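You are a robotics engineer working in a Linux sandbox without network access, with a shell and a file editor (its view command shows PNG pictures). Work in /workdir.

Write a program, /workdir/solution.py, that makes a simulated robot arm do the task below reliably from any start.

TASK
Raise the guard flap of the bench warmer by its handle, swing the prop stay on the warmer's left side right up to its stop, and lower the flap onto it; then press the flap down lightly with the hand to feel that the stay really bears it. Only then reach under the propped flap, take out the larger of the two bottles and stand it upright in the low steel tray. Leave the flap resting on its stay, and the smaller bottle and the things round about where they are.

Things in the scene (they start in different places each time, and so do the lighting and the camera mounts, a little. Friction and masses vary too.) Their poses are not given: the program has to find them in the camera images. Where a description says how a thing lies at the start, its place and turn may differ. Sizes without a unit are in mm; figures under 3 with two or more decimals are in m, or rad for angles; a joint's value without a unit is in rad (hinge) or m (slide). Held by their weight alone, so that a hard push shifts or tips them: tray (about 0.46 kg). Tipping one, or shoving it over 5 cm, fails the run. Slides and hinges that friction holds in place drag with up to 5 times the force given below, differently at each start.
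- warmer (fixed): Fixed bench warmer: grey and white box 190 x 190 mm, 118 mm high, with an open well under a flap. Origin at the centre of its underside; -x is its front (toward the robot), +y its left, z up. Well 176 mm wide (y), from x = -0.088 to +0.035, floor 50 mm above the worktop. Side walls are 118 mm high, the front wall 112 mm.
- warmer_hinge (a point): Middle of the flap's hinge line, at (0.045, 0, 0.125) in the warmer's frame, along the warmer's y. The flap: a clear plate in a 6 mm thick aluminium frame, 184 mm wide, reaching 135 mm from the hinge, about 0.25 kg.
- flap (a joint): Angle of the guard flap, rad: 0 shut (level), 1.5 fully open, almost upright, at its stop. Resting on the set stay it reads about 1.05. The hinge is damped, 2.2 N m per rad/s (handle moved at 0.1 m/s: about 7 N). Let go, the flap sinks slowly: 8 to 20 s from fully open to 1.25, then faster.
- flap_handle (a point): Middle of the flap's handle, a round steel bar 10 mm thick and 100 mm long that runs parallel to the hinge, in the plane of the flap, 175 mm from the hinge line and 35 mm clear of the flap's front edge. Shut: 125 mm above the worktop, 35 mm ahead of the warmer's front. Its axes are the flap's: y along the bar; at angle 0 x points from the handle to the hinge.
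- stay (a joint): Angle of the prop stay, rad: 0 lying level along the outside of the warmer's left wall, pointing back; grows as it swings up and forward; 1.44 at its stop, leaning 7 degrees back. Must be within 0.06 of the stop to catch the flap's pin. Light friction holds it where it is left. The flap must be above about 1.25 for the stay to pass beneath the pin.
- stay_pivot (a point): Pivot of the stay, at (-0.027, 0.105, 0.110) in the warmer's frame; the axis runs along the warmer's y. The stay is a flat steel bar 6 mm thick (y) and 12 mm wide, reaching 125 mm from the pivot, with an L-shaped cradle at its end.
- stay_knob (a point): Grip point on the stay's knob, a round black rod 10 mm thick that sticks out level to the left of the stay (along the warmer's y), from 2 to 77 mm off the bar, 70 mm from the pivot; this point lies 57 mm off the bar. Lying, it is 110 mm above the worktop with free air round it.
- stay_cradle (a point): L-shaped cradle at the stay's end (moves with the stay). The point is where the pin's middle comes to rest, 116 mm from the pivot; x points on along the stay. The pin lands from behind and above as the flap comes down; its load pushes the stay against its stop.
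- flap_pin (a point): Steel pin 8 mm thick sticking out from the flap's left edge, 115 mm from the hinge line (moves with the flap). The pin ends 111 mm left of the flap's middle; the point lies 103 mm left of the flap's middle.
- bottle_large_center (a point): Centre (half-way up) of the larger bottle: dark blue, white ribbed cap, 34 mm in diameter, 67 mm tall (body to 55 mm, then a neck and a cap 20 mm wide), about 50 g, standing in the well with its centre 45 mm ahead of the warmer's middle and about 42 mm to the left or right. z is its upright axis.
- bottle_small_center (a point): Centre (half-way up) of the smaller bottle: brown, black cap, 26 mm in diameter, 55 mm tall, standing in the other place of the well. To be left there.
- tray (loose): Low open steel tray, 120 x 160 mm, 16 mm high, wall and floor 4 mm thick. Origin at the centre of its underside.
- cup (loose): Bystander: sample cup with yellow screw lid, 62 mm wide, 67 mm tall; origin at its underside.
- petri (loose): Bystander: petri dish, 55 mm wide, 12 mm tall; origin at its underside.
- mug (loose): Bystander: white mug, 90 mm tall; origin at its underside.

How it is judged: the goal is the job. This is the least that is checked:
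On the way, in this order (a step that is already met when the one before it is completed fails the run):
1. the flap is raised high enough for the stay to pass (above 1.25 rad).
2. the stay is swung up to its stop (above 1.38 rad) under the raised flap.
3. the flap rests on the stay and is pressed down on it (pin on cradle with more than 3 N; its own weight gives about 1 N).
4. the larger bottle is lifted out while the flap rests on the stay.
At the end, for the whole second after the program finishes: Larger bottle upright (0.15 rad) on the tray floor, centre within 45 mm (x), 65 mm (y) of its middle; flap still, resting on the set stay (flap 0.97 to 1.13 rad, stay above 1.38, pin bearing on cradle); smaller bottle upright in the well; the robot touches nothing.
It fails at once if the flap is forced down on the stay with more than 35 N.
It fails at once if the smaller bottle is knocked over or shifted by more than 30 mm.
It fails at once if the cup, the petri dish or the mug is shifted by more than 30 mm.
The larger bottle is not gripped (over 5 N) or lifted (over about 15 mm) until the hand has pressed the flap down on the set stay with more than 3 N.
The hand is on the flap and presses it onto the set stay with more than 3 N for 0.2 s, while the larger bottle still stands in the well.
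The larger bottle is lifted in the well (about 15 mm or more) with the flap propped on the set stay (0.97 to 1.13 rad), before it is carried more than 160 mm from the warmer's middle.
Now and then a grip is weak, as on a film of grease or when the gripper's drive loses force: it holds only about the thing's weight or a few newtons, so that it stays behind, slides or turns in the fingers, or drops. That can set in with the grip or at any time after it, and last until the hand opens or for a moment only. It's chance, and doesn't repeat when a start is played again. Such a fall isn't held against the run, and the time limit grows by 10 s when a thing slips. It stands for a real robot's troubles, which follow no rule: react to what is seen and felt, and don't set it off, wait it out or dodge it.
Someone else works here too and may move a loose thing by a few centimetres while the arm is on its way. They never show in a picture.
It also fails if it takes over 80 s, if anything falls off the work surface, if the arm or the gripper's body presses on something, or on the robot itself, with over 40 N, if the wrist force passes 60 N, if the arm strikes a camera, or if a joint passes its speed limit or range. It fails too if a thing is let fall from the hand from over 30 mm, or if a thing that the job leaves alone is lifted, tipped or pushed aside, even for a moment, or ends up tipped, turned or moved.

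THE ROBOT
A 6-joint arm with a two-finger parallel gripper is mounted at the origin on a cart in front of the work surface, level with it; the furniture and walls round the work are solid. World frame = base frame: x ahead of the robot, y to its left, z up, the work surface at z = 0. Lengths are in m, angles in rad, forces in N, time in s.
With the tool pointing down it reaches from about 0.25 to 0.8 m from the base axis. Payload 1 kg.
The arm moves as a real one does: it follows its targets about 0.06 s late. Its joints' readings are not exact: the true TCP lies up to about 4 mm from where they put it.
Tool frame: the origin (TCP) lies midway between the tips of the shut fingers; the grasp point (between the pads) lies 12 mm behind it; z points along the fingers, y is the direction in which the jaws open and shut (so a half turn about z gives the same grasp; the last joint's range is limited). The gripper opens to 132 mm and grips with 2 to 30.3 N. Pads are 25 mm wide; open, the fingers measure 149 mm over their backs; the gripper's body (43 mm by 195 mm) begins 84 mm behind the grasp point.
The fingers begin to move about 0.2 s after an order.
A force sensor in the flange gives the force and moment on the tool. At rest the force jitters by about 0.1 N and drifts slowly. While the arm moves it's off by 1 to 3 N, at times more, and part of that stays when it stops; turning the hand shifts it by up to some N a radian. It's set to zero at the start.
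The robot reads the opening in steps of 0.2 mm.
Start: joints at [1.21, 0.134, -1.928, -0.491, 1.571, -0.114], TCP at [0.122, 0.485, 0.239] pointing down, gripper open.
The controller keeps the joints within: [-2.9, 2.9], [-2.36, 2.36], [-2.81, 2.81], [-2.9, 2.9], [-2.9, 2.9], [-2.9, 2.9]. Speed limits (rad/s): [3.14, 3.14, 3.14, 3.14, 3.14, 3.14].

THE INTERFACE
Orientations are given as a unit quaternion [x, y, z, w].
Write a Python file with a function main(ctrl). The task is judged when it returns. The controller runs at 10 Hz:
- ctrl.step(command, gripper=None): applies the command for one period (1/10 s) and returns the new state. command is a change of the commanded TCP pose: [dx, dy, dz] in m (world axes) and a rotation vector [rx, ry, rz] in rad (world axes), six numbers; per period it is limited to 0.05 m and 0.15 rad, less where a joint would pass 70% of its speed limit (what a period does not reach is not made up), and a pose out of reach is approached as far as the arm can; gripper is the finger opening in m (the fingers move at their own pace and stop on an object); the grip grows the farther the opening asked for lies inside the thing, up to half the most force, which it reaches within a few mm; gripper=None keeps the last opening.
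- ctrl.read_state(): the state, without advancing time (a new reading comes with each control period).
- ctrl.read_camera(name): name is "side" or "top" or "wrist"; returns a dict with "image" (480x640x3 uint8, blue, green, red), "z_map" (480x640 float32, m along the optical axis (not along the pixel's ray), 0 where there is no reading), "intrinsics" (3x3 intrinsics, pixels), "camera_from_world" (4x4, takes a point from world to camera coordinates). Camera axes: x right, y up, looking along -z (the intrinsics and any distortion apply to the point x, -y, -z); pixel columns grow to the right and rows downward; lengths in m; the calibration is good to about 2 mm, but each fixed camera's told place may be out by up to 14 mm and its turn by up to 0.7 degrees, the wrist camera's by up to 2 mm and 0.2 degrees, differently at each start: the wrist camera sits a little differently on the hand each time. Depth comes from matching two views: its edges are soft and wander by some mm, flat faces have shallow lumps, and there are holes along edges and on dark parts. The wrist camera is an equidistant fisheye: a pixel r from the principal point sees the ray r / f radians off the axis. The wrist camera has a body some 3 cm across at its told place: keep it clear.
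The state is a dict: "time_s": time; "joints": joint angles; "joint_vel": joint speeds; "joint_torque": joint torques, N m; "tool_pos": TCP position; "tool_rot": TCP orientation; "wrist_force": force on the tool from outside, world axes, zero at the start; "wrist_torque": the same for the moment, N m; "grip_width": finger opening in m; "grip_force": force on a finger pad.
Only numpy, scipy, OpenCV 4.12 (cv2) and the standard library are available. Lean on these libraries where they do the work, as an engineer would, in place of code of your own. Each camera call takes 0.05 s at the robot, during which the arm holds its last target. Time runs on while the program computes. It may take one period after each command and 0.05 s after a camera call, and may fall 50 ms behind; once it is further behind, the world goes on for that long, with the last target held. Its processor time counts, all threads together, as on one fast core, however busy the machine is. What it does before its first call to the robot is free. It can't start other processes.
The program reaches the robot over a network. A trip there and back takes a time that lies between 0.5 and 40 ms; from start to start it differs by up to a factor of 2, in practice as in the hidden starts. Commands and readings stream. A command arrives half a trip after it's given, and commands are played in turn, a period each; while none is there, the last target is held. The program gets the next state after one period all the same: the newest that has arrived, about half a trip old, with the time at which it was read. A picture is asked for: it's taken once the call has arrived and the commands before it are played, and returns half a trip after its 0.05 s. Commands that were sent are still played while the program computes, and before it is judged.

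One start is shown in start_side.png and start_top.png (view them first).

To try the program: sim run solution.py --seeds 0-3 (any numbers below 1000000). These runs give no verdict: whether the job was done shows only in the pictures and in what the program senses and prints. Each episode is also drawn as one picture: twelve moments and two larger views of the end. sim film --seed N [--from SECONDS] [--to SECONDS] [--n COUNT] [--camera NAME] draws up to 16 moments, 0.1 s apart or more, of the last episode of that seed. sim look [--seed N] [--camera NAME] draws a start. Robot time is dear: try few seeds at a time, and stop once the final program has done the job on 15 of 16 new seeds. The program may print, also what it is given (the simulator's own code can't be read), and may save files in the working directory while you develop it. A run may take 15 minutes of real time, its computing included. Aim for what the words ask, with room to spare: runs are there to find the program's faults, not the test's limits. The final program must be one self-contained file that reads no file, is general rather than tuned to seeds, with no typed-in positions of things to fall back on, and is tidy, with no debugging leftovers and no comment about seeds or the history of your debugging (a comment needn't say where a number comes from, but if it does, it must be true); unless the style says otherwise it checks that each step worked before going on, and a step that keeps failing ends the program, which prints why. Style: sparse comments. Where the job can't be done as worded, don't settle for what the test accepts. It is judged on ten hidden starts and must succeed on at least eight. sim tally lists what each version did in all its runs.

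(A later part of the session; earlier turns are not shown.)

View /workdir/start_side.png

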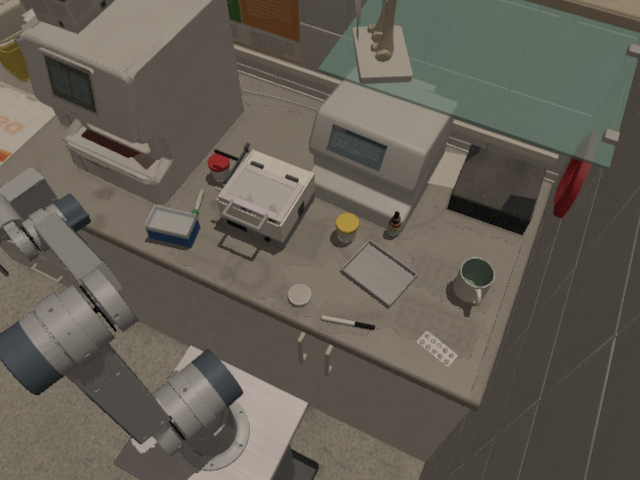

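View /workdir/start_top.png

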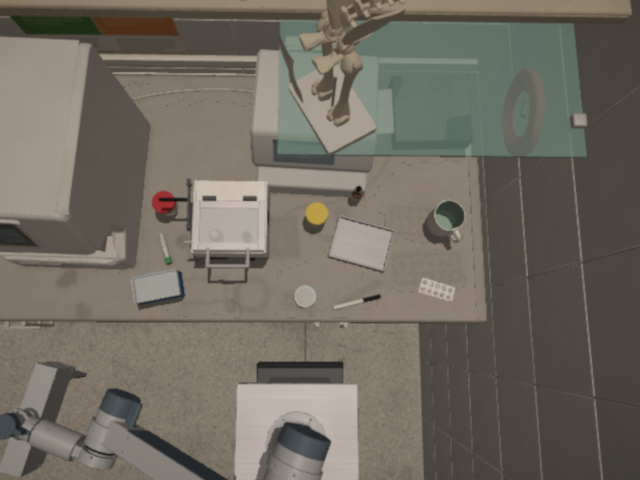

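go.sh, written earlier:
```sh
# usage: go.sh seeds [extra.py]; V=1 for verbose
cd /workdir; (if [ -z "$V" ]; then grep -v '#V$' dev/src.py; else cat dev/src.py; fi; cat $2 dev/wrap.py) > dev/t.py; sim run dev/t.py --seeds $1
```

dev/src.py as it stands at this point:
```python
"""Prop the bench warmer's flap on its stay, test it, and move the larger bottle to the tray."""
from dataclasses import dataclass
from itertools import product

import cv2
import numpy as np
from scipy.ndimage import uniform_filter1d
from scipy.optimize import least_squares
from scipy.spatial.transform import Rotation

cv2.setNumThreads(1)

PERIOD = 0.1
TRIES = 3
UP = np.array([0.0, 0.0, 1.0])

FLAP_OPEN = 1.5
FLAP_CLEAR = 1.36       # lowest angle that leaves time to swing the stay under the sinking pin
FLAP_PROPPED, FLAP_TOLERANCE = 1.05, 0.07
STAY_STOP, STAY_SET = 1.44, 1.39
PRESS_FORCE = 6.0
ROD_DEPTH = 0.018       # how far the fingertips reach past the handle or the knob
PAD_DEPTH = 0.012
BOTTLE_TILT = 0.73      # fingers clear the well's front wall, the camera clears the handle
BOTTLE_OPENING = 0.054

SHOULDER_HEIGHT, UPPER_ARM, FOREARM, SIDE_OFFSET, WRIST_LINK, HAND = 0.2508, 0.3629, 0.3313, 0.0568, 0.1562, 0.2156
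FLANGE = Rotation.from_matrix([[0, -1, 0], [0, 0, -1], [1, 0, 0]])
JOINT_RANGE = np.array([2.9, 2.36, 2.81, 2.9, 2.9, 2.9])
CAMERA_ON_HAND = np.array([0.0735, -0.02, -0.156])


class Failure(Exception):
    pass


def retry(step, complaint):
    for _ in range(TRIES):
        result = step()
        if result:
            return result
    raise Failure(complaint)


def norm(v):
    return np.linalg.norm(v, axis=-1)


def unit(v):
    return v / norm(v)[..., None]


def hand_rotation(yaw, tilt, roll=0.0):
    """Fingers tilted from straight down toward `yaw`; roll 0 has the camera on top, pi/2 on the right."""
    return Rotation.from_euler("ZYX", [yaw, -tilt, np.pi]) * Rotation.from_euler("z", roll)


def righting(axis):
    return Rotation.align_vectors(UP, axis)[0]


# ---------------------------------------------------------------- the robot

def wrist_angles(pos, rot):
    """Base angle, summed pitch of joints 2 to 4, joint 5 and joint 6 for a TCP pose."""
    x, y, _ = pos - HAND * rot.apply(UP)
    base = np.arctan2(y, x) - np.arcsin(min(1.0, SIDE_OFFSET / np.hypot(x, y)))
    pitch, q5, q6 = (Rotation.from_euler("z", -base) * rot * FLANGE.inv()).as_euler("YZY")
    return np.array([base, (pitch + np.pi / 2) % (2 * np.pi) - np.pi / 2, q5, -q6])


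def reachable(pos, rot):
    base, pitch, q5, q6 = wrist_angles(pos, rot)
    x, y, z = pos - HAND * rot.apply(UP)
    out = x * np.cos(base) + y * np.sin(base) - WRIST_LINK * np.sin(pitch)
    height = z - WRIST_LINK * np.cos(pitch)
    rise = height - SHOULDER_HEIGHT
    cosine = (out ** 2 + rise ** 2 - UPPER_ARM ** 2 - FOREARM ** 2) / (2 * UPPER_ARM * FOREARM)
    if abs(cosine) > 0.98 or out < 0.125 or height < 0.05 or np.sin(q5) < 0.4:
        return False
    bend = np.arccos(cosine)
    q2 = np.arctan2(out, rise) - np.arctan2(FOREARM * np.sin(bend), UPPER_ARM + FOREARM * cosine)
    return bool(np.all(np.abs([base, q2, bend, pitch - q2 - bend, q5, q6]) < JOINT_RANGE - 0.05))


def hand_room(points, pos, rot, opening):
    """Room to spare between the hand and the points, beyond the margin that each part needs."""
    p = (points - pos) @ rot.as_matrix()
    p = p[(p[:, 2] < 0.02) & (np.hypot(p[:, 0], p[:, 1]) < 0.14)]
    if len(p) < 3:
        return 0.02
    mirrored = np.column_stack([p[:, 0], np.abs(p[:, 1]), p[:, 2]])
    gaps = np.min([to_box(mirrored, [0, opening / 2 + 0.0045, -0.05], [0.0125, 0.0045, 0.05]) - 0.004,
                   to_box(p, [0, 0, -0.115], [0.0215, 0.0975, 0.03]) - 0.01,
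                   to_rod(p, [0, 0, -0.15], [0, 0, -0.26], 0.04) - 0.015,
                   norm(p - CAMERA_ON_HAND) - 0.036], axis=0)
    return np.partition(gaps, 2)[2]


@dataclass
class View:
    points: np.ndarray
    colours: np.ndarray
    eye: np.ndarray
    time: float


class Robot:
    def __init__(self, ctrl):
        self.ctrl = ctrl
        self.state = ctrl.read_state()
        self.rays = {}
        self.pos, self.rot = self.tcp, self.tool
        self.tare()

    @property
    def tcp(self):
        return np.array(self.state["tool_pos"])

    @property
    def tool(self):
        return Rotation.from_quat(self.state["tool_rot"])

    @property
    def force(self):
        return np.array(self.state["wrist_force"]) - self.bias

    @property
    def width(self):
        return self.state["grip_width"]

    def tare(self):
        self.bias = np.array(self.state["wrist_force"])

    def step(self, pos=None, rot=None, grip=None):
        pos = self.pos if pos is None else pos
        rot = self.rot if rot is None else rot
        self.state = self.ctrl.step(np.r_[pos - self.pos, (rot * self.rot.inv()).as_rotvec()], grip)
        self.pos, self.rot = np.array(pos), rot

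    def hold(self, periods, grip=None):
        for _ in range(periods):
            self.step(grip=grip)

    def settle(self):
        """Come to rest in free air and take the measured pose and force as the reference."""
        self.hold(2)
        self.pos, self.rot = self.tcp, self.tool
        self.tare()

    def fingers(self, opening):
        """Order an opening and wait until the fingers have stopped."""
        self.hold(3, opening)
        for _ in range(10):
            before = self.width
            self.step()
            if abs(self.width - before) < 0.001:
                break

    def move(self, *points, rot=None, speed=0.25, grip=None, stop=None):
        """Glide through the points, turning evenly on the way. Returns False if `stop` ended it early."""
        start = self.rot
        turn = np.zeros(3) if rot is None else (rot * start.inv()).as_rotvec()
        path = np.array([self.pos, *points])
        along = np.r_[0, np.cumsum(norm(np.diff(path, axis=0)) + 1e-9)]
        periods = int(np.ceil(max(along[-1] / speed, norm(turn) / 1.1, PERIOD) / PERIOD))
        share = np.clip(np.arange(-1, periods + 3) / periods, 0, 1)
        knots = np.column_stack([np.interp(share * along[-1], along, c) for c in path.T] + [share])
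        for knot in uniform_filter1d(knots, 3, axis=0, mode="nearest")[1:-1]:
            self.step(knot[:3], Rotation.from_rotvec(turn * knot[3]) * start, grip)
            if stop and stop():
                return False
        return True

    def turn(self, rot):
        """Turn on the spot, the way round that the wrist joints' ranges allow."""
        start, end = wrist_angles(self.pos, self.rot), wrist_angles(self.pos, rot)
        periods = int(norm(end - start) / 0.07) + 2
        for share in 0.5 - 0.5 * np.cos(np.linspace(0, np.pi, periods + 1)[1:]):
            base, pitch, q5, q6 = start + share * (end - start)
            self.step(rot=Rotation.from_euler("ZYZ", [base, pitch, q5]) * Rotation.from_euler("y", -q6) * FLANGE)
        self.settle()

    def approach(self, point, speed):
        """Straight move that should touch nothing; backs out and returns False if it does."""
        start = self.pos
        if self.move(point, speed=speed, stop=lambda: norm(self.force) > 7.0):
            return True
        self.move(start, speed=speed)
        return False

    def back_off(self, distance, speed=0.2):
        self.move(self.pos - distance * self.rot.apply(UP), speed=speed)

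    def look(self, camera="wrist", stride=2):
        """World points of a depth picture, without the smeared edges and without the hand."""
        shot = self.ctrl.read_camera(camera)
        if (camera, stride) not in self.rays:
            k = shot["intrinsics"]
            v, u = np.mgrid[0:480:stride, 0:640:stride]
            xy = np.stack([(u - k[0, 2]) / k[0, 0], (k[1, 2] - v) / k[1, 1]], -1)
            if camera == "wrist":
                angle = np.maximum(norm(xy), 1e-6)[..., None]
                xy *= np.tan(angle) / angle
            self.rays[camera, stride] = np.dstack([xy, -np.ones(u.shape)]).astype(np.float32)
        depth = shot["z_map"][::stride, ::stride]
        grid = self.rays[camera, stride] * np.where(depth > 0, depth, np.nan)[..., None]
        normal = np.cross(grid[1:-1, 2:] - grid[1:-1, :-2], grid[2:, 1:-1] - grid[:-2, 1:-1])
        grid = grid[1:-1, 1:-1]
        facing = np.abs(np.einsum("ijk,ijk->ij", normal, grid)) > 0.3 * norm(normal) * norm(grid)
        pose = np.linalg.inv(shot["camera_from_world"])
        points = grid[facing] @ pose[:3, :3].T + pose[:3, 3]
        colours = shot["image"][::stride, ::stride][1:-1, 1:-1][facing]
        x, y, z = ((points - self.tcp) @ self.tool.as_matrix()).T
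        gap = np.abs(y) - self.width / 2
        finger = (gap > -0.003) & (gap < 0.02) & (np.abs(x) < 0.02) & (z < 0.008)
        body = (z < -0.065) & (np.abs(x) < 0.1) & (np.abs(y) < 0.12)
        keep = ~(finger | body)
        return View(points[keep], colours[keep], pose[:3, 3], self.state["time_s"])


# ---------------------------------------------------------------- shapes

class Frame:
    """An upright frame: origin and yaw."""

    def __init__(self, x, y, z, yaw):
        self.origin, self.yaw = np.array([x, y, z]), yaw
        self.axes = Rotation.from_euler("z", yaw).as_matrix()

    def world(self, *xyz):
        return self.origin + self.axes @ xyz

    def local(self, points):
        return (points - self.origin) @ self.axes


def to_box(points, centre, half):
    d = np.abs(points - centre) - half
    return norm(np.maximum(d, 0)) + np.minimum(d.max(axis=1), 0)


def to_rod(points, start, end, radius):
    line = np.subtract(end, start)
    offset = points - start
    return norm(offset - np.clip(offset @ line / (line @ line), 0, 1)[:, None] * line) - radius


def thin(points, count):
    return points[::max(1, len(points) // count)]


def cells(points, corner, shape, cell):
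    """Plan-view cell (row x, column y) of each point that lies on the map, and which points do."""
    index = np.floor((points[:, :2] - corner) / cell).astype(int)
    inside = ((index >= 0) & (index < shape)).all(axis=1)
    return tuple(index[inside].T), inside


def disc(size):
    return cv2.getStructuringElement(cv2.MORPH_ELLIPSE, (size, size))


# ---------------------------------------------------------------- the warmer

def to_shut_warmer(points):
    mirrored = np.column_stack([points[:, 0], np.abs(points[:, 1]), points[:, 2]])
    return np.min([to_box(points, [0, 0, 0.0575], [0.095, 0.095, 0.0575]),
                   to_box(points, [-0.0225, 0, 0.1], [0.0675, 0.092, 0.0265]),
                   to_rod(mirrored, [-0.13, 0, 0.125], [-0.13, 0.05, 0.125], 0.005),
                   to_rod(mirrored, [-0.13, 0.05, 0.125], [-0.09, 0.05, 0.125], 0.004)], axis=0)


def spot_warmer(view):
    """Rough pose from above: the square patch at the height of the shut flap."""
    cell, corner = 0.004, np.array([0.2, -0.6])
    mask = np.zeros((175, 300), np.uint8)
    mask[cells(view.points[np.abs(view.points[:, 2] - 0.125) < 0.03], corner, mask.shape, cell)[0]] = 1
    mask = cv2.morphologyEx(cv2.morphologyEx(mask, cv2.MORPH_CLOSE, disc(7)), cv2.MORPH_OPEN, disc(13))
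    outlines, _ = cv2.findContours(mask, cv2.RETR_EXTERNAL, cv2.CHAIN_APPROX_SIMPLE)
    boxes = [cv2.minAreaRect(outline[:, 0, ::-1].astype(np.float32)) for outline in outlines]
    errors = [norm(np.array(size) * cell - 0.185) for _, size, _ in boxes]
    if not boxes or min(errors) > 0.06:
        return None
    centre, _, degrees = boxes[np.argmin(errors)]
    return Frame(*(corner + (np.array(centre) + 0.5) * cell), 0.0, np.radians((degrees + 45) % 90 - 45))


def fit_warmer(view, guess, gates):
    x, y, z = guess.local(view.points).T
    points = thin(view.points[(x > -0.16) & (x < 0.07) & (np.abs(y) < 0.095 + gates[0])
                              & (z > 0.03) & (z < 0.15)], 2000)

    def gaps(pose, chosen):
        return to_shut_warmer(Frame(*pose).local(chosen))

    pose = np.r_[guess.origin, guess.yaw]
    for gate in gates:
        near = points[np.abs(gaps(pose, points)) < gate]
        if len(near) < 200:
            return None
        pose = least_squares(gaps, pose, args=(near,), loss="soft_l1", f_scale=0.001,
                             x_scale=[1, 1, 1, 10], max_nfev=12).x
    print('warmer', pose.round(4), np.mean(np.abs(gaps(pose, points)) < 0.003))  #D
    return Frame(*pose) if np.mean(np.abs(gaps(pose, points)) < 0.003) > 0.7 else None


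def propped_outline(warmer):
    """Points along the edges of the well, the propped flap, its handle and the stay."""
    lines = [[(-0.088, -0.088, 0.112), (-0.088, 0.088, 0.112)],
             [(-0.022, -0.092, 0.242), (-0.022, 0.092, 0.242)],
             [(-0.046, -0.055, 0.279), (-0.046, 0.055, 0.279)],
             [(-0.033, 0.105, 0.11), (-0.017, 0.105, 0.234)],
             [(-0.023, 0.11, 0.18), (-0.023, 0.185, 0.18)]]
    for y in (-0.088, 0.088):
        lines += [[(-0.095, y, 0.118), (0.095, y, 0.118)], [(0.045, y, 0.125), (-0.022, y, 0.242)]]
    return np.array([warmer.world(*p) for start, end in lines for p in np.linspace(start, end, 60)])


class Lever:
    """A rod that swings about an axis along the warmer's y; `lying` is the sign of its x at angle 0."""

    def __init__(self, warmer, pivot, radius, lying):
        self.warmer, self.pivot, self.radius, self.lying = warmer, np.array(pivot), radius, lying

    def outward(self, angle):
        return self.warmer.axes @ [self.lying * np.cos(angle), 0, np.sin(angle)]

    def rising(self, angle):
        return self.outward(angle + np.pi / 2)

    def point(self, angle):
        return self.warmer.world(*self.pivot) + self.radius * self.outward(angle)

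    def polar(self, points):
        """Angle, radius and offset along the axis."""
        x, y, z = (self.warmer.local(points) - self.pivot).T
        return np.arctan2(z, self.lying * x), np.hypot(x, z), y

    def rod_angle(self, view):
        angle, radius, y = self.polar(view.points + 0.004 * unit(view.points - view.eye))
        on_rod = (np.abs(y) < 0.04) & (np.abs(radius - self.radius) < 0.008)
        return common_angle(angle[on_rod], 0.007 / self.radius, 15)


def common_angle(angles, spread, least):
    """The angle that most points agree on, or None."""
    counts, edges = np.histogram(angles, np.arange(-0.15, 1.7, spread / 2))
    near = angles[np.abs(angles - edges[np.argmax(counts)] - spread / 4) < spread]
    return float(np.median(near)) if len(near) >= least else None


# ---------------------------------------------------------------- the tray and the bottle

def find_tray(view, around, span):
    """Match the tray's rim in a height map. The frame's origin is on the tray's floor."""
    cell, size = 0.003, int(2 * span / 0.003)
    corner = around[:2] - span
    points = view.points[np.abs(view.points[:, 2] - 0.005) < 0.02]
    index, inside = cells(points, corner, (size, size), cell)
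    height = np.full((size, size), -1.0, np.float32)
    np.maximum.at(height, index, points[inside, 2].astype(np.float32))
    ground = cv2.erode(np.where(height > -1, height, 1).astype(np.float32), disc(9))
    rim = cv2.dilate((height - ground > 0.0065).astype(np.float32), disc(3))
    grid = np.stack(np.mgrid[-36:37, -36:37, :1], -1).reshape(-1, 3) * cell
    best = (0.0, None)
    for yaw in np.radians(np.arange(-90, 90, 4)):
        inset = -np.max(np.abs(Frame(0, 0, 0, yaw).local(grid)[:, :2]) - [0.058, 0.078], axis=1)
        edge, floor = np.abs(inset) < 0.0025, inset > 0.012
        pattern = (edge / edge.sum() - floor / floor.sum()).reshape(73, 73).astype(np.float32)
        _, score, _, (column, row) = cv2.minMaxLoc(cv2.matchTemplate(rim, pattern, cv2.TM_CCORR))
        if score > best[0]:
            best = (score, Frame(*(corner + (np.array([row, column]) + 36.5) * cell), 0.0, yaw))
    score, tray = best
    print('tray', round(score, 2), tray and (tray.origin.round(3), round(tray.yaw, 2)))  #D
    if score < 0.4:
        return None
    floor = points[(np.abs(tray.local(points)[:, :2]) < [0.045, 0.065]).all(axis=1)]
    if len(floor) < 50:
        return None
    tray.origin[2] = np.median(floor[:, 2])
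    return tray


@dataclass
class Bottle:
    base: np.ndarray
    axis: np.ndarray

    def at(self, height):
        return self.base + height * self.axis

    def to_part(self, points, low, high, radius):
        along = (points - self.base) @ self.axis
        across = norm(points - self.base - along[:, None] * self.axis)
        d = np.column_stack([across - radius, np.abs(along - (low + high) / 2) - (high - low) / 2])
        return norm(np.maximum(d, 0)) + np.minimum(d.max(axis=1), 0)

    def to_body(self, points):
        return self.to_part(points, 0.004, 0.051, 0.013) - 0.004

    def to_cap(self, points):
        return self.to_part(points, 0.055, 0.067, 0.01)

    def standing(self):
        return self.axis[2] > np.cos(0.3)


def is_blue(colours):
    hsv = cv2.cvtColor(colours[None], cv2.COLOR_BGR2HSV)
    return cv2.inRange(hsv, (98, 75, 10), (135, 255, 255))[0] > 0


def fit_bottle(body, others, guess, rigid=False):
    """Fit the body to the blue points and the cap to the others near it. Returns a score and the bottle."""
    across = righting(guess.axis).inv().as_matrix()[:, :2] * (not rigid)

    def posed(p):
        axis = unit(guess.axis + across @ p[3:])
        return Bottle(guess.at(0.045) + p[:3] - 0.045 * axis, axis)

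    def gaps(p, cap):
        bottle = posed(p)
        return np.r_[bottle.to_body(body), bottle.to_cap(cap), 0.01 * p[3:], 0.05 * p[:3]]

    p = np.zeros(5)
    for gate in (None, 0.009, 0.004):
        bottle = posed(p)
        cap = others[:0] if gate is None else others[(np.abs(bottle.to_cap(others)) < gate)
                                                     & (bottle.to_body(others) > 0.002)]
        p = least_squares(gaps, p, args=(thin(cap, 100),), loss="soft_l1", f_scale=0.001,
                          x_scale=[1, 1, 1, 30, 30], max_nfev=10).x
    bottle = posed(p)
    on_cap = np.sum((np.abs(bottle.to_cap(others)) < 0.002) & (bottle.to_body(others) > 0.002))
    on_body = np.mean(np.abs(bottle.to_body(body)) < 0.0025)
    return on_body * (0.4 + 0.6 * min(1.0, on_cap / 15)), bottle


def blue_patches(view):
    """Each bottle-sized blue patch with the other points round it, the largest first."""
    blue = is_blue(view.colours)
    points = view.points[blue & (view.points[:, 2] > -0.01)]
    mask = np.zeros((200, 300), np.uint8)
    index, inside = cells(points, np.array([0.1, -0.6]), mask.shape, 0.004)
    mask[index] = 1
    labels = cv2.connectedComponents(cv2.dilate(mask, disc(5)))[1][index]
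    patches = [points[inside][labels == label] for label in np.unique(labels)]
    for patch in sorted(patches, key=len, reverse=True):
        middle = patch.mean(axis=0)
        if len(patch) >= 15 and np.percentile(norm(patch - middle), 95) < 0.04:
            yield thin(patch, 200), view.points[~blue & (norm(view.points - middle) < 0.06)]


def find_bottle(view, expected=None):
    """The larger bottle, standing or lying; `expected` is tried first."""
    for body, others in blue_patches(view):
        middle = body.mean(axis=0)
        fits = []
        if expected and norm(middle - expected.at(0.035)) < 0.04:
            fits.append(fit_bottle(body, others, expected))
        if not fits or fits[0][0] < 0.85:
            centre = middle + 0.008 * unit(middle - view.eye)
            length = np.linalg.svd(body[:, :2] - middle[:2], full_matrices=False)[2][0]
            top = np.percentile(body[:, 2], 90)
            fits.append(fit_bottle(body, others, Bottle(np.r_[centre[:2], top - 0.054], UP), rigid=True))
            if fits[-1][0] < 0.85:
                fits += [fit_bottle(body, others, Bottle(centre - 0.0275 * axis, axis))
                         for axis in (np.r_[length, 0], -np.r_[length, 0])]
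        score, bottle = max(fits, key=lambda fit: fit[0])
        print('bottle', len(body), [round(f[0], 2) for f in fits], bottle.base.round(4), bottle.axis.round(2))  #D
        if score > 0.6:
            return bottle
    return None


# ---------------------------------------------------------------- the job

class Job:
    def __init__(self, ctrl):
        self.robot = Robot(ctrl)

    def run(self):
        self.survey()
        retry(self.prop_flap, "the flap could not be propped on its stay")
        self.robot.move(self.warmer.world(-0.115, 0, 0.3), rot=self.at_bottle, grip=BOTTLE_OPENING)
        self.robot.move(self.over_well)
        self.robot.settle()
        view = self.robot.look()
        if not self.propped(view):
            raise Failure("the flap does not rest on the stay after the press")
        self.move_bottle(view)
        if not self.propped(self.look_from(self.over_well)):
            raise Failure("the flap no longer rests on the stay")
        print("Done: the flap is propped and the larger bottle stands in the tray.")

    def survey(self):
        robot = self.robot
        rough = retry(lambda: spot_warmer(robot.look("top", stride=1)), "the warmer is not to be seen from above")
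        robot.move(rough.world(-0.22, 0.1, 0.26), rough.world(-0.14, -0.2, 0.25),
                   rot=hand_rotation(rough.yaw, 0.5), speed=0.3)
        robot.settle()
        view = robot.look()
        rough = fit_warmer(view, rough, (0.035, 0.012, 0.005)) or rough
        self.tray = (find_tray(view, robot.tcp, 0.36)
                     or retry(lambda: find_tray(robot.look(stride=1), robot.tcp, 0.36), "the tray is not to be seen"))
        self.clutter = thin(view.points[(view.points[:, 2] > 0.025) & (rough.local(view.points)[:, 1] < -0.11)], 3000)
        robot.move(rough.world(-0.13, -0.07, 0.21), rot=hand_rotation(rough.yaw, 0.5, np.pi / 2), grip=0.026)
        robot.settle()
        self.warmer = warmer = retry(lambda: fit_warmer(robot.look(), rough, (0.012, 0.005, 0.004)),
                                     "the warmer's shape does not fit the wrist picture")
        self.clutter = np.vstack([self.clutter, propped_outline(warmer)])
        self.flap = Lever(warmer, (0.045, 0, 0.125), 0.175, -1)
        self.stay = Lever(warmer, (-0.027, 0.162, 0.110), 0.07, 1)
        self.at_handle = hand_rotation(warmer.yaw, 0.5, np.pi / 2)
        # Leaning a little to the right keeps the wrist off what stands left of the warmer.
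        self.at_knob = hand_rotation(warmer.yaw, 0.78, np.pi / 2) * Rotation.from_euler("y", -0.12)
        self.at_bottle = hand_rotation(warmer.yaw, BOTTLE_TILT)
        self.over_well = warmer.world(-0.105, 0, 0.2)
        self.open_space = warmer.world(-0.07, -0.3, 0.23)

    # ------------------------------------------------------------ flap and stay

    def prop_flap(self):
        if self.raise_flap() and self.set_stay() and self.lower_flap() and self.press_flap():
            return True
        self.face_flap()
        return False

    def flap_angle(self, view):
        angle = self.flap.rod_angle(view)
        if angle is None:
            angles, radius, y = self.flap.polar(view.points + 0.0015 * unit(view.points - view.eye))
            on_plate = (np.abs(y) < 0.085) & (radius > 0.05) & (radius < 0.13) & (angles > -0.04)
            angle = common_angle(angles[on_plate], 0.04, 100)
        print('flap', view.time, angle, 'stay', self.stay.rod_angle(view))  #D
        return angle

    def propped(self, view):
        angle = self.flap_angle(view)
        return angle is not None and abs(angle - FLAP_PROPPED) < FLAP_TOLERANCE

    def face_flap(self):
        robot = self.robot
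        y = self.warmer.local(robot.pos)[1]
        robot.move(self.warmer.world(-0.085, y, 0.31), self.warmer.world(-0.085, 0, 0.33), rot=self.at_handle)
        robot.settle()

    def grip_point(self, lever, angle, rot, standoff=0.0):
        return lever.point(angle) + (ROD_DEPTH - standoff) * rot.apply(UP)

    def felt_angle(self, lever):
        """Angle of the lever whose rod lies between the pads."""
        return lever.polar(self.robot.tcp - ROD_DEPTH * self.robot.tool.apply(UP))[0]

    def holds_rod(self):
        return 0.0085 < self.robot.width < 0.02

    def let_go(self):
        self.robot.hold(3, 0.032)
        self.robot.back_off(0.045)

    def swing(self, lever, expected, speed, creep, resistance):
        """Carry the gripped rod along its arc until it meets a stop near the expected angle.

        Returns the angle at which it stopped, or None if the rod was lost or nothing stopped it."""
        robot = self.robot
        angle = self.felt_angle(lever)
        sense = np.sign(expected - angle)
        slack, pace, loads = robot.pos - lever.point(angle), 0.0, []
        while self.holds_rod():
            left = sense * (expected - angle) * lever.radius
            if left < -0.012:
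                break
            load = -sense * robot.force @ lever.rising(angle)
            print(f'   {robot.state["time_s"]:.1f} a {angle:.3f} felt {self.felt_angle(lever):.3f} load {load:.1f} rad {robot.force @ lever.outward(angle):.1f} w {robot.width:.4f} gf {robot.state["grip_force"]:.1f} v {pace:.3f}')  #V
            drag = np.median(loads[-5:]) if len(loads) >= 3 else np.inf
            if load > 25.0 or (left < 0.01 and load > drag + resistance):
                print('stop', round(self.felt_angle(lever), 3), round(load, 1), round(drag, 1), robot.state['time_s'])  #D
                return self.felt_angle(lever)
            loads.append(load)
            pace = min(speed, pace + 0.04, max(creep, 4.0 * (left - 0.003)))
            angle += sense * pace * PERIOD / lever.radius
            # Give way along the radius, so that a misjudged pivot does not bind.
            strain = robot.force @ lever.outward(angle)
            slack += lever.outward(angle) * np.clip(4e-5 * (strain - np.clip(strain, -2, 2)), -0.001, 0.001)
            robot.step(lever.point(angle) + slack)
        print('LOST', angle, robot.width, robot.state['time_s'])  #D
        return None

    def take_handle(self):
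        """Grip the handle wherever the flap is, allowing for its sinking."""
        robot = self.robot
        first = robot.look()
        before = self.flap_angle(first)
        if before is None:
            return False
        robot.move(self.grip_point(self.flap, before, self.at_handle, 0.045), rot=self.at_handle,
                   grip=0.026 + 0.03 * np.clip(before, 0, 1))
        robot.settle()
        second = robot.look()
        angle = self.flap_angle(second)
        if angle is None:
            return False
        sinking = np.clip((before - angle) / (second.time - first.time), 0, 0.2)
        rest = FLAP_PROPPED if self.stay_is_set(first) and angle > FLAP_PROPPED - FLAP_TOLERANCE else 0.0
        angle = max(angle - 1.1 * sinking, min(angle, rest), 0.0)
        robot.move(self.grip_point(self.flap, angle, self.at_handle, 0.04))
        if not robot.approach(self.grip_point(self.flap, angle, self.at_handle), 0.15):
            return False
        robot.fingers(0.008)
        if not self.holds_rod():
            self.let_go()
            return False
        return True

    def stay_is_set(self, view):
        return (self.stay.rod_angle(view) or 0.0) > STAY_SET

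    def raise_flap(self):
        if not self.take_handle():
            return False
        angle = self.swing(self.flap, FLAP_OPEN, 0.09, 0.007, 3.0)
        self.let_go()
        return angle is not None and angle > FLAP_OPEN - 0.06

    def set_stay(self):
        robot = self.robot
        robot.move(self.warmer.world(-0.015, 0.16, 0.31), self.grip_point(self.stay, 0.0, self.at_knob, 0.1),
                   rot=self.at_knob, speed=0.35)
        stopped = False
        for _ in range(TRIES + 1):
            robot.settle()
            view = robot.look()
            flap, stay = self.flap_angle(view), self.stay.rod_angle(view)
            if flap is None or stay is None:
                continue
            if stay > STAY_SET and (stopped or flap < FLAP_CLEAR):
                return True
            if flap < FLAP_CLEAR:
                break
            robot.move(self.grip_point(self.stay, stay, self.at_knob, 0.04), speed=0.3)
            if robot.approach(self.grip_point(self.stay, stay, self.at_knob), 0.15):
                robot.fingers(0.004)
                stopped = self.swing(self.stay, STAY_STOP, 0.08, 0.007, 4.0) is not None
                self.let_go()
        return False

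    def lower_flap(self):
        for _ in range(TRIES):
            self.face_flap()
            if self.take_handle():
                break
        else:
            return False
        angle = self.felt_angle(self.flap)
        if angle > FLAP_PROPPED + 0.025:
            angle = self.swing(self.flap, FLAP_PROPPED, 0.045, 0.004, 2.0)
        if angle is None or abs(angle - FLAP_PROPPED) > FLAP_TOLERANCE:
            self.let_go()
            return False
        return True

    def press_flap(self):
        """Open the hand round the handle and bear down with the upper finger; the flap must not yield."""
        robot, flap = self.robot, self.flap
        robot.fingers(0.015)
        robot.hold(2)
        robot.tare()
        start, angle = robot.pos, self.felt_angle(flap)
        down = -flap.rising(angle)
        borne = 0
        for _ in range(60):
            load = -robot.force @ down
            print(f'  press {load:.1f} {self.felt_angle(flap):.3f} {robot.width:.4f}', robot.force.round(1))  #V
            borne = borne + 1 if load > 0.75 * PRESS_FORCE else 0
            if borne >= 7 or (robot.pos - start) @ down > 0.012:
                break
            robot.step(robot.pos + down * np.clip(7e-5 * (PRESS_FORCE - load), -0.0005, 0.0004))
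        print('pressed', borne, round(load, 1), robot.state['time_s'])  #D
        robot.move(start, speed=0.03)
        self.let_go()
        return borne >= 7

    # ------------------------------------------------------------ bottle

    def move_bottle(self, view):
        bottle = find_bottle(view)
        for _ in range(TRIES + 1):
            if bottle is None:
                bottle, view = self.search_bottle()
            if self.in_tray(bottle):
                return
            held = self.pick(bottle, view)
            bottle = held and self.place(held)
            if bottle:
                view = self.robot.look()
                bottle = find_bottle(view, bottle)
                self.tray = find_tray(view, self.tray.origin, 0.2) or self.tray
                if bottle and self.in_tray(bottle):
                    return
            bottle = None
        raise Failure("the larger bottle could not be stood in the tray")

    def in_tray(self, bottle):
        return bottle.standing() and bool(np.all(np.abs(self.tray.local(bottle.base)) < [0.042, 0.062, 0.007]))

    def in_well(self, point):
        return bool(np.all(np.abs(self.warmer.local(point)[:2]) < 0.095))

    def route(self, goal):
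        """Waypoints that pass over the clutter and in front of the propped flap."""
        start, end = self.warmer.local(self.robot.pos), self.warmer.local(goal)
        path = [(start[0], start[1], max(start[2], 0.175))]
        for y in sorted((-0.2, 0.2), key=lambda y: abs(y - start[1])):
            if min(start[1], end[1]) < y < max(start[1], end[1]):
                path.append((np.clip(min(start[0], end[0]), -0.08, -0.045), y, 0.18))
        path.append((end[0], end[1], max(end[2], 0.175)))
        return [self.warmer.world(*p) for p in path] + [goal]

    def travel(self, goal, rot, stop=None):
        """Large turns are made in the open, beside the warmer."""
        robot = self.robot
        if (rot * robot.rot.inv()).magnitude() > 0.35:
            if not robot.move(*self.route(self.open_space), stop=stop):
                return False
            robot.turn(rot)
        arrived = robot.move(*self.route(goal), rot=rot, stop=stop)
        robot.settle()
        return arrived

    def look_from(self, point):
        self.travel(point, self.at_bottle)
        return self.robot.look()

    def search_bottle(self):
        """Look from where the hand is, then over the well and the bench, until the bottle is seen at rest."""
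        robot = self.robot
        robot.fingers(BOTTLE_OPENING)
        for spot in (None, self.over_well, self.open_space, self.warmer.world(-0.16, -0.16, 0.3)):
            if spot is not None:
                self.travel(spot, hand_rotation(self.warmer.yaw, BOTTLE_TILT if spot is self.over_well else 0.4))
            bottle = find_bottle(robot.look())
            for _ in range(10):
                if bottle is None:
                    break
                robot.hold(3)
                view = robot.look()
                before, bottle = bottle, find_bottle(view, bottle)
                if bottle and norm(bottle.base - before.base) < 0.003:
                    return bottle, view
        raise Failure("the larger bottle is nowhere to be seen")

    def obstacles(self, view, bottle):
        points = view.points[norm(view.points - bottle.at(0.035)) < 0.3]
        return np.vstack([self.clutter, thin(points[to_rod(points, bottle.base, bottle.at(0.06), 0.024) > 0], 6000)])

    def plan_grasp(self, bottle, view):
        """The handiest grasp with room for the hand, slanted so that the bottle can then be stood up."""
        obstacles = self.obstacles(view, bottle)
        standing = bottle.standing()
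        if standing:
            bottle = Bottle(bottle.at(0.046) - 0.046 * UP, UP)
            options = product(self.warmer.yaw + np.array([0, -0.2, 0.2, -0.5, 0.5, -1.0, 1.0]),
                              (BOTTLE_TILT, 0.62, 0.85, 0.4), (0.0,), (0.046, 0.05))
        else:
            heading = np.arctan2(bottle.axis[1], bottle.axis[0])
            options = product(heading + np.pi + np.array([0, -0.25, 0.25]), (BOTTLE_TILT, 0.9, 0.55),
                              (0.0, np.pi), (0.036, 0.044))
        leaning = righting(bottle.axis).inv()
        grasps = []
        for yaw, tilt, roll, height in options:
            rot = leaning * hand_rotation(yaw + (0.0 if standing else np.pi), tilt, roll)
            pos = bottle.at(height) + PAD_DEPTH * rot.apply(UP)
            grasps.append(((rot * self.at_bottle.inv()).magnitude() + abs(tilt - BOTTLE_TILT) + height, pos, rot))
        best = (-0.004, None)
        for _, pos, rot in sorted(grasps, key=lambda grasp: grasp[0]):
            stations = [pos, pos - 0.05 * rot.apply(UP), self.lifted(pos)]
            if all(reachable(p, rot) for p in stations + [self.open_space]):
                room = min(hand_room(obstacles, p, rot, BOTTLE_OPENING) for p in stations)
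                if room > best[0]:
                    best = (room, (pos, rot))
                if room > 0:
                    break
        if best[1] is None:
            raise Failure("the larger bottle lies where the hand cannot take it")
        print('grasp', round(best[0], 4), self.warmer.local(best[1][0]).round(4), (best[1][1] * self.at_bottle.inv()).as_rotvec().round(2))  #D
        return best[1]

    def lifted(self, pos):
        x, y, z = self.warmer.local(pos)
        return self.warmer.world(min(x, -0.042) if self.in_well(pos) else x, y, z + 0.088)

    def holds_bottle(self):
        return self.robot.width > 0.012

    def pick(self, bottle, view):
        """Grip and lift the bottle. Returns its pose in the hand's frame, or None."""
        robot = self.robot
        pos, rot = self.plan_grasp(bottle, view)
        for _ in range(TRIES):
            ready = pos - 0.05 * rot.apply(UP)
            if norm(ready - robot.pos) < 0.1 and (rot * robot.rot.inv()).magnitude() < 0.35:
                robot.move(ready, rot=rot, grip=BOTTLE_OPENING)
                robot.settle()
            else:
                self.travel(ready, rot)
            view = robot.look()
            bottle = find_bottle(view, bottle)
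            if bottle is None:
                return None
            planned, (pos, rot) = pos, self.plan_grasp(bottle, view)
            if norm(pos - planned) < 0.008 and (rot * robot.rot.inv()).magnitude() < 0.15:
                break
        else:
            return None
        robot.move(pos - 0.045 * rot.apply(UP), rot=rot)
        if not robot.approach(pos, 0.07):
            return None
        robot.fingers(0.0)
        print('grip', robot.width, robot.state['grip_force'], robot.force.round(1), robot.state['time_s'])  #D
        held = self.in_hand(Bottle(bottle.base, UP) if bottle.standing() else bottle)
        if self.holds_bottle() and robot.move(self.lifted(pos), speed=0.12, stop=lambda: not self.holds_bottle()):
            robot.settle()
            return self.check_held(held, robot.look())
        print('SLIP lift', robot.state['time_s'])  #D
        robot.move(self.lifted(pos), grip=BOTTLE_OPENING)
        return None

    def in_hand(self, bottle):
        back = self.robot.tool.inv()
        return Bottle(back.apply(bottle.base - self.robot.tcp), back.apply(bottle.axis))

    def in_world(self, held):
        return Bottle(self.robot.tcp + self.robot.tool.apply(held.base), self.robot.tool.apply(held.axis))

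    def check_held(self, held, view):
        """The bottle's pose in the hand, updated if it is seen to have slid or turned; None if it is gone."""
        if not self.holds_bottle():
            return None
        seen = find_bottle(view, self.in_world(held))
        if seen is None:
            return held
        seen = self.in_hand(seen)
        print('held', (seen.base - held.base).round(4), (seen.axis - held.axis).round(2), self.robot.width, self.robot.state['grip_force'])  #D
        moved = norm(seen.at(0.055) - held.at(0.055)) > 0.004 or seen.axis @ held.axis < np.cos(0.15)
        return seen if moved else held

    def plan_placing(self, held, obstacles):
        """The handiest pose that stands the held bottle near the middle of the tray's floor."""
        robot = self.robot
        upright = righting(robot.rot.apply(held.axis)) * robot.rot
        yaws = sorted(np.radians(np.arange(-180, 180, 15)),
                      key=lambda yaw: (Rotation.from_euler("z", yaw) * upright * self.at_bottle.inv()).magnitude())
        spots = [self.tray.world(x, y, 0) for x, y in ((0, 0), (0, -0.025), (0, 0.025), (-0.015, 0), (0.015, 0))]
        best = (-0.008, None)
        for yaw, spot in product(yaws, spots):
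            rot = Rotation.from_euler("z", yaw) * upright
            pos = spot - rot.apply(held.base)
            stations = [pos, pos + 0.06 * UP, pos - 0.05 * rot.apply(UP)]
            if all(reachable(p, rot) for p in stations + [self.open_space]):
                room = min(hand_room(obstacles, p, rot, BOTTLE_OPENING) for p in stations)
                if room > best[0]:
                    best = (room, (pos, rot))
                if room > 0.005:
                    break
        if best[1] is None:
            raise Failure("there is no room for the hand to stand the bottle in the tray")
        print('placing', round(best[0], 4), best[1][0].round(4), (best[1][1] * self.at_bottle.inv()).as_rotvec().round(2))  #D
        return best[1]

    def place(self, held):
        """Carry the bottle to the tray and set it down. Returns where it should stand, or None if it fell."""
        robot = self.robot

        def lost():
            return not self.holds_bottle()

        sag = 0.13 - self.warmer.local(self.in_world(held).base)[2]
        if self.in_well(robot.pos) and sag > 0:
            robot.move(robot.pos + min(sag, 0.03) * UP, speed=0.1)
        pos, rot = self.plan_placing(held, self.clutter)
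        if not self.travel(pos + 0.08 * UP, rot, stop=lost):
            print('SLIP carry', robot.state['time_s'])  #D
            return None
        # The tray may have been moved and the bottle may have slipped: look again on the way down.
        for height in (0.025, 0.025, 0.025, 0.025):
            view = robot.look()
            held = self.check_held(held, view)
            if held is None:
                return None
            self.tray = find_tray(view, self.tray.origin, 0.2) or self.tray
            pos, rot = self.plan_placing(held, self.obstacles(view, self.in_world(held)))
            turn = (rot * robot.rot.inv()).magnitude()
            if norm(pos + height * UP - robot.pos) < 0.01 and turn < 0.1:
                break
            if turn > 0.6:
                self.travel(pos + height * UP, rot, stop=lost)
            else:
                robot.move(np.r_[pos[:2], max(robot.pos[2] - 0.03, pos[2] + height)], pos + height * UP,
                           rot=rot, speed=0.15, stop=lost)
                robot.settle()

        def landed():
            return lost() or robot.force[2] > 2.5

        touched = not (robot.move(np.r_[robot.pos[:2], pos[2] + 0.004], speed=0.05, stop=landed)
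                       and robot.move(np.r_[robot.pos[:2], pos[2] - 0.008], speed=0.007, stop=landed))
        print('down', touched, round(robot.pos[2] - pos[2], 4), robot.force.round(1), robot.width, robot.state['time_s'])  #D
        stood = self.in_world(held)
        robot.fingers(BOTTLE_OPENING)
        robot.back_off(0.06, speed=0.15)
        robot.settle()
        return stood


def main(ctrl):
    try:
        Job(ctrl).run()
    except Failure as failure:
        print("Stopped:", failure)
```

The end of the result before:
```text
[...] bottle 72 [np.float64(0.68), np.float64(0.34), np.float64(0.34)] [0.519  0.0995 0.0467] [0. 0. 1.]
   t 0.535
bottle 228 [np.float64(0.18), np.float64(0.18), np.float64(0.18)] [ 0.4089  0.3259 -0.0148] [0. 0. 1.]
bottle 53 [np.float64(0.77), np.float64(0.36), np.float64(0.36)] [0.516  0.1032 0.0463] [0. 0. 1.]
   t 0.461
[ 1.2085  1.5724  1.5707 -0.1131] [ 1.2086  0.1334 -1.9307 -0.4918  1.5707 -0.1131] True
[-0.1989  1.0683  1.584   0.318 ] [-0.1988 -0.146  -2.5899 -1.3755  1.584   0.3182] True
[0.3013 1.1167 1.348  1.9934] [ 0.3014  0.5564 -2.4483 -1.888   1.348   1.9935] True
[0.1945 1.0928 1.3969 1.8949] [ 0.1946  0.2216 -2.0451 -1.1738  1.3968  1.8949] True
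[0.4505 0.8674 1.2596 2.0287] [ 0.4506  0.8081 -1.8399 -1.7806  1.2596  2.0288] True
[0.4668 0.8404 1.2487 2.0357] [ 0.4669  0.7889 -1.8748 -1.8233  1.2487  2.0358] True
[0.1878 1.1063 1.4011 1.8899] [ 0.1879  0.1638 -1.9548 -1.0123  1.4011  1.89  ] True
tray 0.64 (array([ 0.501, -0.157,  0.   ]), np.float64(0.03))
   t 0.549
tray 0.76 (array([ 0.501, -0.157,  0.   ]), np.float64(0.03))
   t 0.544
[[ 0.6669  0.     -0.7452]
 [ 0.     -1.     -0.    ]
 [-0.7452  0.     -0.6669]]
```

```bash
cd /workdir; python3 - <<'E'
s=open('dev/src.py').read()
s=s.replace("heading + np.pi + np.array","heading + np.array").replace("yaw + (0.0 if standing else np.pi), tilt","yaw, tilt")
s=s.replace("""        standing = bottle.standing()
        if standing:""","""        if bottle.standing():""")
s=s.replace("""    grid = np.stack(np.mgrid[-36:37, -36:37, :1], -1).reshape(-1, 3) * cell
    best = (0.0, None)
    for yaw in np.radians(np.arange(-90, 90, 4)):
        inset = -np.max(np.abs(Frame(0, 0, 0, yaw).local(grid)[:, :2]) - [0.058, 0.078], axis=1)
        edge, floor = np.abs(inset) < 0.0025, inset > 0.012
        pattern = (edge / edge.sum() - floor / floor.sum()).reshape(73, 73).astype(np.float32)
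""","""    best = (0.0, None)
    for yaw, pattern in TRAY_PATTERNS:
""")
s=s.replace('''def find_tray(view''','''def tray_pattern(yaw):
    """Weights over a plan view of the tray: positive on its rim, negative on its floor."""
    grid = np.stack(np.mgrid[-36:37, -36:37, :1], -1).reshape(-1, 3) * TRAY_CELL
    inset = np.min([0.058, 0.078] - np.abs(Frame(0, 0, 0, yaw).local(grid)[:, :2]), axis=1)
    rim, floor = np.abs(inset) < 0.0025, inset > 0.012
    return (rim / rim.sum() - floor / floor.sum()).reshape(73, 73).astype(np.float32)


TRAY_CELL = 0.003
TRAY_PATTERNS = [(yaw, tray_pattern(yaw)) for yaw in np.radians(np.arange(-90, 90, 4))]


def find_tray(view''').replace("cell, size = 0.003, int(2 * span / 0.003)","cell, size = TRAY_CELL, int(2 * span / TRAY_CELL)")
open('dev/src.py','w').write(s)
E
V=1 bash dev/go.sh 0
```

```text
seed 0: ran (32.65 s, 0.28 s of it while the program computed)
  peaks (forces smoothed over 0.04 s; joint_speed as a share of its limit): {'wrist_N': 21.36, 'joint_speed': 0.51}
  printed:
    warmer [ 0.5666  0.1288 -0.0012 -0.1661] 0.9757201646090535
    tray 0.98 (array([ 0.499, -0.157,  0.   ]), np.float64(0.03))
    warmer [ 0.5664  0.1283 -0.0021 -0.1706] 0.9786163522012579
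    flap 4.7667 0.007420483535981597 stay None
    flap 5.725 0.0028969574087407066 stay 0.005408954303499166
       7.1 a 0.000 felt 0.000 load 1.7 rad 5.0 w 0.0098 gf 15.1 v 0.000
       7.2 a 0.023 felt 0.005 load 3.9 rad 5.3 w 0.0098 gf 15.1 v 0.040
       7.3 a 0.069 felt 0.028 load 7.6 rad 2.4 w 0.0098 gf 15.1 v 0.080
       7.4 a 0.120 felt 0.076 load 8.8 rad 0.6 w 0.0098 gf 15.1 v 0.090
       7.5 a 0.172 felt 0.132 load 8.6 rad -10.8 w 0.0098 gf 15.1 v 0.090
       7.6 a 0.223 felt 0.184 load 8.1 rad -8.0 w 0.0098 gf 15.1 v 0.090
       7.7 a 0.275 felt 0.231 load 8.2 rad -5.6 w 0.0098 gf 15.1 v 0.090
       7.8 a 0.326 felt 0.279 load 7.8 rad -4.0 w 0.0098 gf 15.1 v 0.090
       7.9 a 0.378 felt 0.326 load 7.7 rad -1.1 w 0.0098 gf 15.1 v 0.090
       8.0 a 0.429 felt 0.373 load 8.2 rad 2.7 w 0.0098 gf 15.1 v 0.090
       8.1 a 0.480 felt 0.421 load 8.3 rad 6.4 w 0.0098 gf 15.1 v 0.090
       8.2 a 0.532 felt 0.469 load 8.8 rad 12.8 w 0.0098 gf 15.1 v 0.090
       8.3 a 0.583 felt 0.519 load 9.6 rad 15.5 w 0.0098 gf 15.1 v 0.090
       8.4 a 0.635 felt 0.571 load 10.1 rad 15.7 w 0.0098 gf 15.1 v 0.090
       8.5 a 0.686 felt 0.624 load 10.2 rad 14.6 w 0.0098 gf 15.1 v 0.090
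       8.6 a 0.738 felt 0.679 load 10.5 rad 13.5 w 0.0098 gf 15.1 v 0.090
       8.7 a 0.789 felt 0.732 load 9.4 rad 13.1 w 0.0098 gf 15.1 v 0.090
       8.8 a 0.840 felt 0.786 load 9.9 rad 11.6 w 0.0098 gf 15.1 v 0.090
       8.9 a 0.892 felt 0.839 load 9.1 rad 10.7 w 0.0098 gf 15.1 v 0.090
       9.0 a 0.943 felt 0.892 load 9.7 rad 10.5 w 0.0098 gf 15.1 v 0.090
       9.1 a 0.995 felt 0.942 load 8.3 rad -0.1 w 0.0098 gf 15.1 v 0.090
       9.2 a 1.046 felt 0.988 load 8.3 rad -7.7 w 0.0098 gf 15.1 v 0.090
       9.3 a 1.098 felt 1.046 load 9.6 rad -3.4 w 0.0098 gf 15.1 v 0.090
       9.4 a 1.149 felt 1.104 load 9.1 rad -1.1 w 0.0098 gf 15.1 v 0.090
       9.5 a 1.200 felt 1.157 load 8.2 rad -2.2 w 0.0098 gf 15.1 v 0.090
       9.6 a 1.252 felt 1.208 load 7.4 rad -1.1 w 0.0098 gf 15.1 v 0.090
       9.7 a 1.303 felt 1.259 load 8.5 rad -1.7 w 0.0098 gf 15.1 v 0.090
       9.8 a 1.355 felt 1.310 load 7.5 rad -0.7 w 0.0098 gf 15.1 v 0.090
       9.9 a 1.406 felt 1.360 load 8.0 rad -0.6 w 0.0098 gf 15.1 v 0.090
       10.0 a 1.437 felt 1.407 load 6.9 rad -3.2 w 0.0098 gf 15.1 v 0.054
       10.1 a 1.455 felt 1.437 load 4.0 rad -1.6 w 0.0098 gf 15.1 v 0.032
       10.2 a 1.466 felt 1.454 load 3.3 rad -1.5 w 0.0098 gf 15.1 v 0.019
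       10.3 a 1.473 felt 1.465 load 2.1 rad 0.3 w 0.0098 gf 15.1 v 0.012
       10.4 a 1.477 felt 1.472 load 2.2 rad 2.1 w 0.0098 gf 15.1 v 0.007
       10.5 a 1.481 felt 1.476 load 1.8 rad 3.3 w 0.0098 gf 15.1 v 0.007
       10.6 a 1.485 felt 1.480 load 1.6 rad 4.8 w 0.0098 gf 15.1 v 0.007
       10.7 a 1.489 felt 1.484 load 1.5 rad 6.2 w 0.0098 gf 15.1 v 0.007
       10.8 a 1.493 felt 1.488 load 1.7 rad 6.1 w 0.0098 gf 15.1 v 0.007
       10.9 a 1.497 felt 1.489 load 10.6 rad 9.9 w 0.0098 gf 15.1 v 0.007
    stop 1.489 10.6 1.7 10.9083
    flap 13.0083 1.4817215344309904 stay -4.0264453326373225e-05
       14.6 a -0.007 felt -0.007 load -1.1 rad -15.8 w 0.0098 gf 15.1 v 0.000
       14.7 a 0.050 felt -0.006 load 1.1 rad -15.2 w 0.0098 gf 15.1 v 0.040
       14.8 a 0.164 felt 0.027 load 7.5 rad -4.3 w 0.0098 gf 15.1 v 0.080
       14.9 a 0.278 felt 0.148 load 7.2 rad -4.1 w 0.0098 gf 15.2 v 0.080
       15.0 a 0.393 felt 0.270 load 6.7 rad -3.9 w 0.0098 gf 15.2 v 0.080
       15.1 a 0.507 felt 0.385 load 6.3 rad -4.1 w 0.0098 gf 15.4 v 0.080
       15.2 a 0.621 felt 0.498 load 6.7 rad -3.2 w 0.0096 gf 15.4 v 0.080
       15.3 a 0.735 felt 0.610 load 7.2 rad -4.9 w 0.0096 gf 15.4 v 0.080
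       15.4 a 0.850 felt 0.723 load 6.5 rad -5.9 w 0.0094 gf 15.4 v 0.080
       15.5 a 0.964 felt 0.836 load 5.4 rad -7.0 w 0.0092 gf 15.3 v 0.080
       15.6 a 1.078 felt 0.949 load 6.4 rad -7.5 w 0.0090 gf 15.2 v 0.080
       15.7 a 1.193 felt 1.062 load 6.3 rad -7.2 w 0.0090 gf 15.3 v 0.080
       15.8 a 1.274 felt 1.171 load 5.8 rad -9.6 w 0.0090 gf 15.3 v 0.057
       15.9 a 1.324 felt 1.249 load 5.3 rad -8.6 w 0.0090 gf 15.3 v 0.034
       16.0 a 1.353 felt 1.293 load 5.0 rad -8.3 w 0.0090 gf 15.3 v 0.021
       16.1 a 1.371 felt 1.319 load 5.5 rad -7.8 w 0.0090 gf 15.3 v 0.012
       16.2 a 1.381 felt 1.334 load 6.3 rad -7.9 w 0.0090 gf 15.3 v 0.007
       16.3 a 1.391 felt 1.343 load 5.4 rad -7.2 w 0.0090 gf 15.3 v 0.007
       16.4 a 1.401 felt 1.352 load 5.0 rad -6.9 w 0.0090 gf 15.3 v 0.007
       16.5 a 1.411 felt 1.362 load 5.9 rad -7.0 w 0.0090 gf 15.3 v 0.007
       16.6 a 1.421 felt 1.371 load 7.9 rad -7.0 w 0.0090 gf 15.3 v 0.007
       16.7 a 1.431 felt 1.375 load 12.0 rad -8.0 w 0.0090 gf 15.3 v 0.007
    stop 1.375 12.0 5.9 16.6917
    flap 17.6917 1.42958965892665 stay 1.449563478434849
    flap 19.375 1.4004104498148957 stay 1.4443542436910692
    flap 20.25 1.383585409371943 stay 1.451040438751828
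       21.7 a 1.361 felt 1.361 load 0.1 rad -3.2 w 0.0098 gf 15.1 v 0.000
       21.8 a 1.339 felt 1.361 load 0.7 rad -6.1 w 0.0098 gf 15.1 v 0.040
       21.9 a 1.313 felt 1.345 load 3.9 rad -8.0 w 0.0098 gf 15.1 v 0.045
       22.0 a 1.287 felt 1.320 load 3.4 rad -7.8 w 0.0098 gf 15.1 v 0.045
       22.1 a 1.261 felt 1.295 load 3.6 rad -7.6 w 0.0098 gf 15.2 v 0.045
       22.2 a 1.236 felt 1.271 load 3.2 rad -7.1 w 0.0098 gf 15.2 v 0.045
       22.3 a 1.210 felt 1.248 load 3.6 rad -6.5 w 0.0098 gf 15.2 v 0.045
       22.4 a 1.184 felt 1.224 load 3.9 rad -5.3 w 0.0098 gf 15.2 v 0.045
       22.5 a 1.159 felt 1.200 load 3.7 rad -4.7 w 0.0098 gf 15.2 v 0.045
       22.6 a 1.133 felt 1.176 load 3.0 rad -4.2 w 0.0098 gf 15.2 v 0.045
       22.7 a 1.107 felt 1.153 load 3.1 rad -3.5 w 0.0098 gf 15.2 v 0.045
       22.8 a 1.091 felt 1.130 load 2.6 rad -1.3 w 0.0098 gf 15.2 v 0.028
       22.9 a 1.082 felt 1.116 load 1.9 rad 0.1 w 0.0098 gf 15.2 v 0.017
       23.0 a 1.076 felt 1.107 load 1.5 rad 0.9 w 0.0098 gf 15.2 v 0.010
       23.1 a 1.072 felt 1.102 load 1.2 rad 1.5 w 0.0098 gf 15.2 v 0.006
       23.2 a 1.070 felt 1.098 load 0.5 rad 2.1 w 0.0098 gf 15.2 v 0.004
       23.3 a 1.068 felt 1.094 load 0.9 rad 2.9 w 0.0098 gf 15.1 v 0.004
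       23.4 a 1.065 felt 1.088 load 1.5 rad 5.0 w 0.0098 gf 15.1 v 0.004
       23.5 a 1.063 felt 1.082 load 1.1 rad 6.2 w 0.0098 gf 15.1 v 0.004
       23.6 a 1.061 felt 1.078 load 0.9 rad 5.0 w 0.0098 gf 15.1 v 0.004
       23.7 a 1.059 felt 1.075 load 1.0 rad 5.4 w 0.0098 gf 15.1 v 0.004
       23.8 a 1.056 felt 1.071 load 1.6 rad 4.4 w 0.0098 gf 15.1 v 0.004
       23.9 a 1.054 felt 1.068 load 0.8 rad 4.3 w 0.0098 gf 15.1 v 0.004
       24.0 a 1.052 felt 1.064 load 0.6 rad 4.8 w 0.0098 gf 15.1 v 0.004
       24.1 a 1.049 felt 1.061 load 1.0 rad 4.8 w 0.0098 gf 15.1 v 0.004
       24.2 a 1.047 felt 1.057 load 1.9 rad 4.8 w 0.0098 gf 15.1 v 0.004
       24.3 a 1.045 felt 1.054 load 2.2 rad 4.7 w 0.0098 gf 15.1 v 0.004
       24.4 a 1.043 felt 1.053 load 4.9 rad 2.0 w 0.0098 gf 15.1 v 0.004
    stop 1.053 4.9 1.0 24.425
      press 0.0 1.040 0.0149 [0. 0. 0.]
      press -0.1 1.040 0.0149 [ 0.   0.  -0.2]
      press 0.5 1.039 0.0149 [ 0.6 -0.2  0. ]
      press 2.8 1.038 0.0149 [ 3.7 -1.  -1.1]
      press 3.9 1.037 0.0151 [ 5.  -1.4 -1.1]
      press 3.8 1.038 0.0151 [ 4.5 -2.2 -0.6]
      press 4.0 1.038 0.0151 [ 4.3 -2.5  0. ]
      press 4.3 1.037 0.0151 [ 4.9 -2.7 -0.4]
      press 5.2 1.037 0.0151 [ 5.8 -2.8 -0.2]
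      press 5.2 1.037 0.0151 [ 5.9 -2.6 -0.3]
      press 5.7 1.037 0.0151 [ 6.5 -2.7 -0.5]
      press 5.9 1.037 0.0151 [ 6.7 -2.6 -0.4]
      press 5.6 1.037 0.0151 [ 6.4 -2.8 -0.5]
      press 5.6 1.037 0.0151 [ 6.6 -2.9 -0.8]
      press 5.8 1.037 0.0151 [ 6.7 -2.6 -0.5]
    pressed 7 5.8 26.525
    flap 30.225 1.0452728809251952 stay 1.468105132829517
    bottle 239 [np.float64(0.66), np.float64(0.3), np.float64(0.3)] [0.5148 0.0964 0.0451] [0. 0. 1.]
    grasp 0.0027 [-0.0374 -0.0402  0.0842] [0. 0. 0.]
    bottle 365 [np.float64(0.84), np.float64(0.57), np.float64(0.33), np.float64(0.33)] [0.5279 0.0864 0.0478] [-0.25  0.26  0.93]
    Stopped: the larger bottle lies where the hand cannot take it
    qmin [-0.3  -0.26 -2.59 -2.29  1.21 -0.11] qmax [ 1.21  1.02 -1.67 -0.49  1.63  2.15]
    tag 6292
seed 0 drawn, picture: /workdir/pics/film_9_0.png
1 run
```

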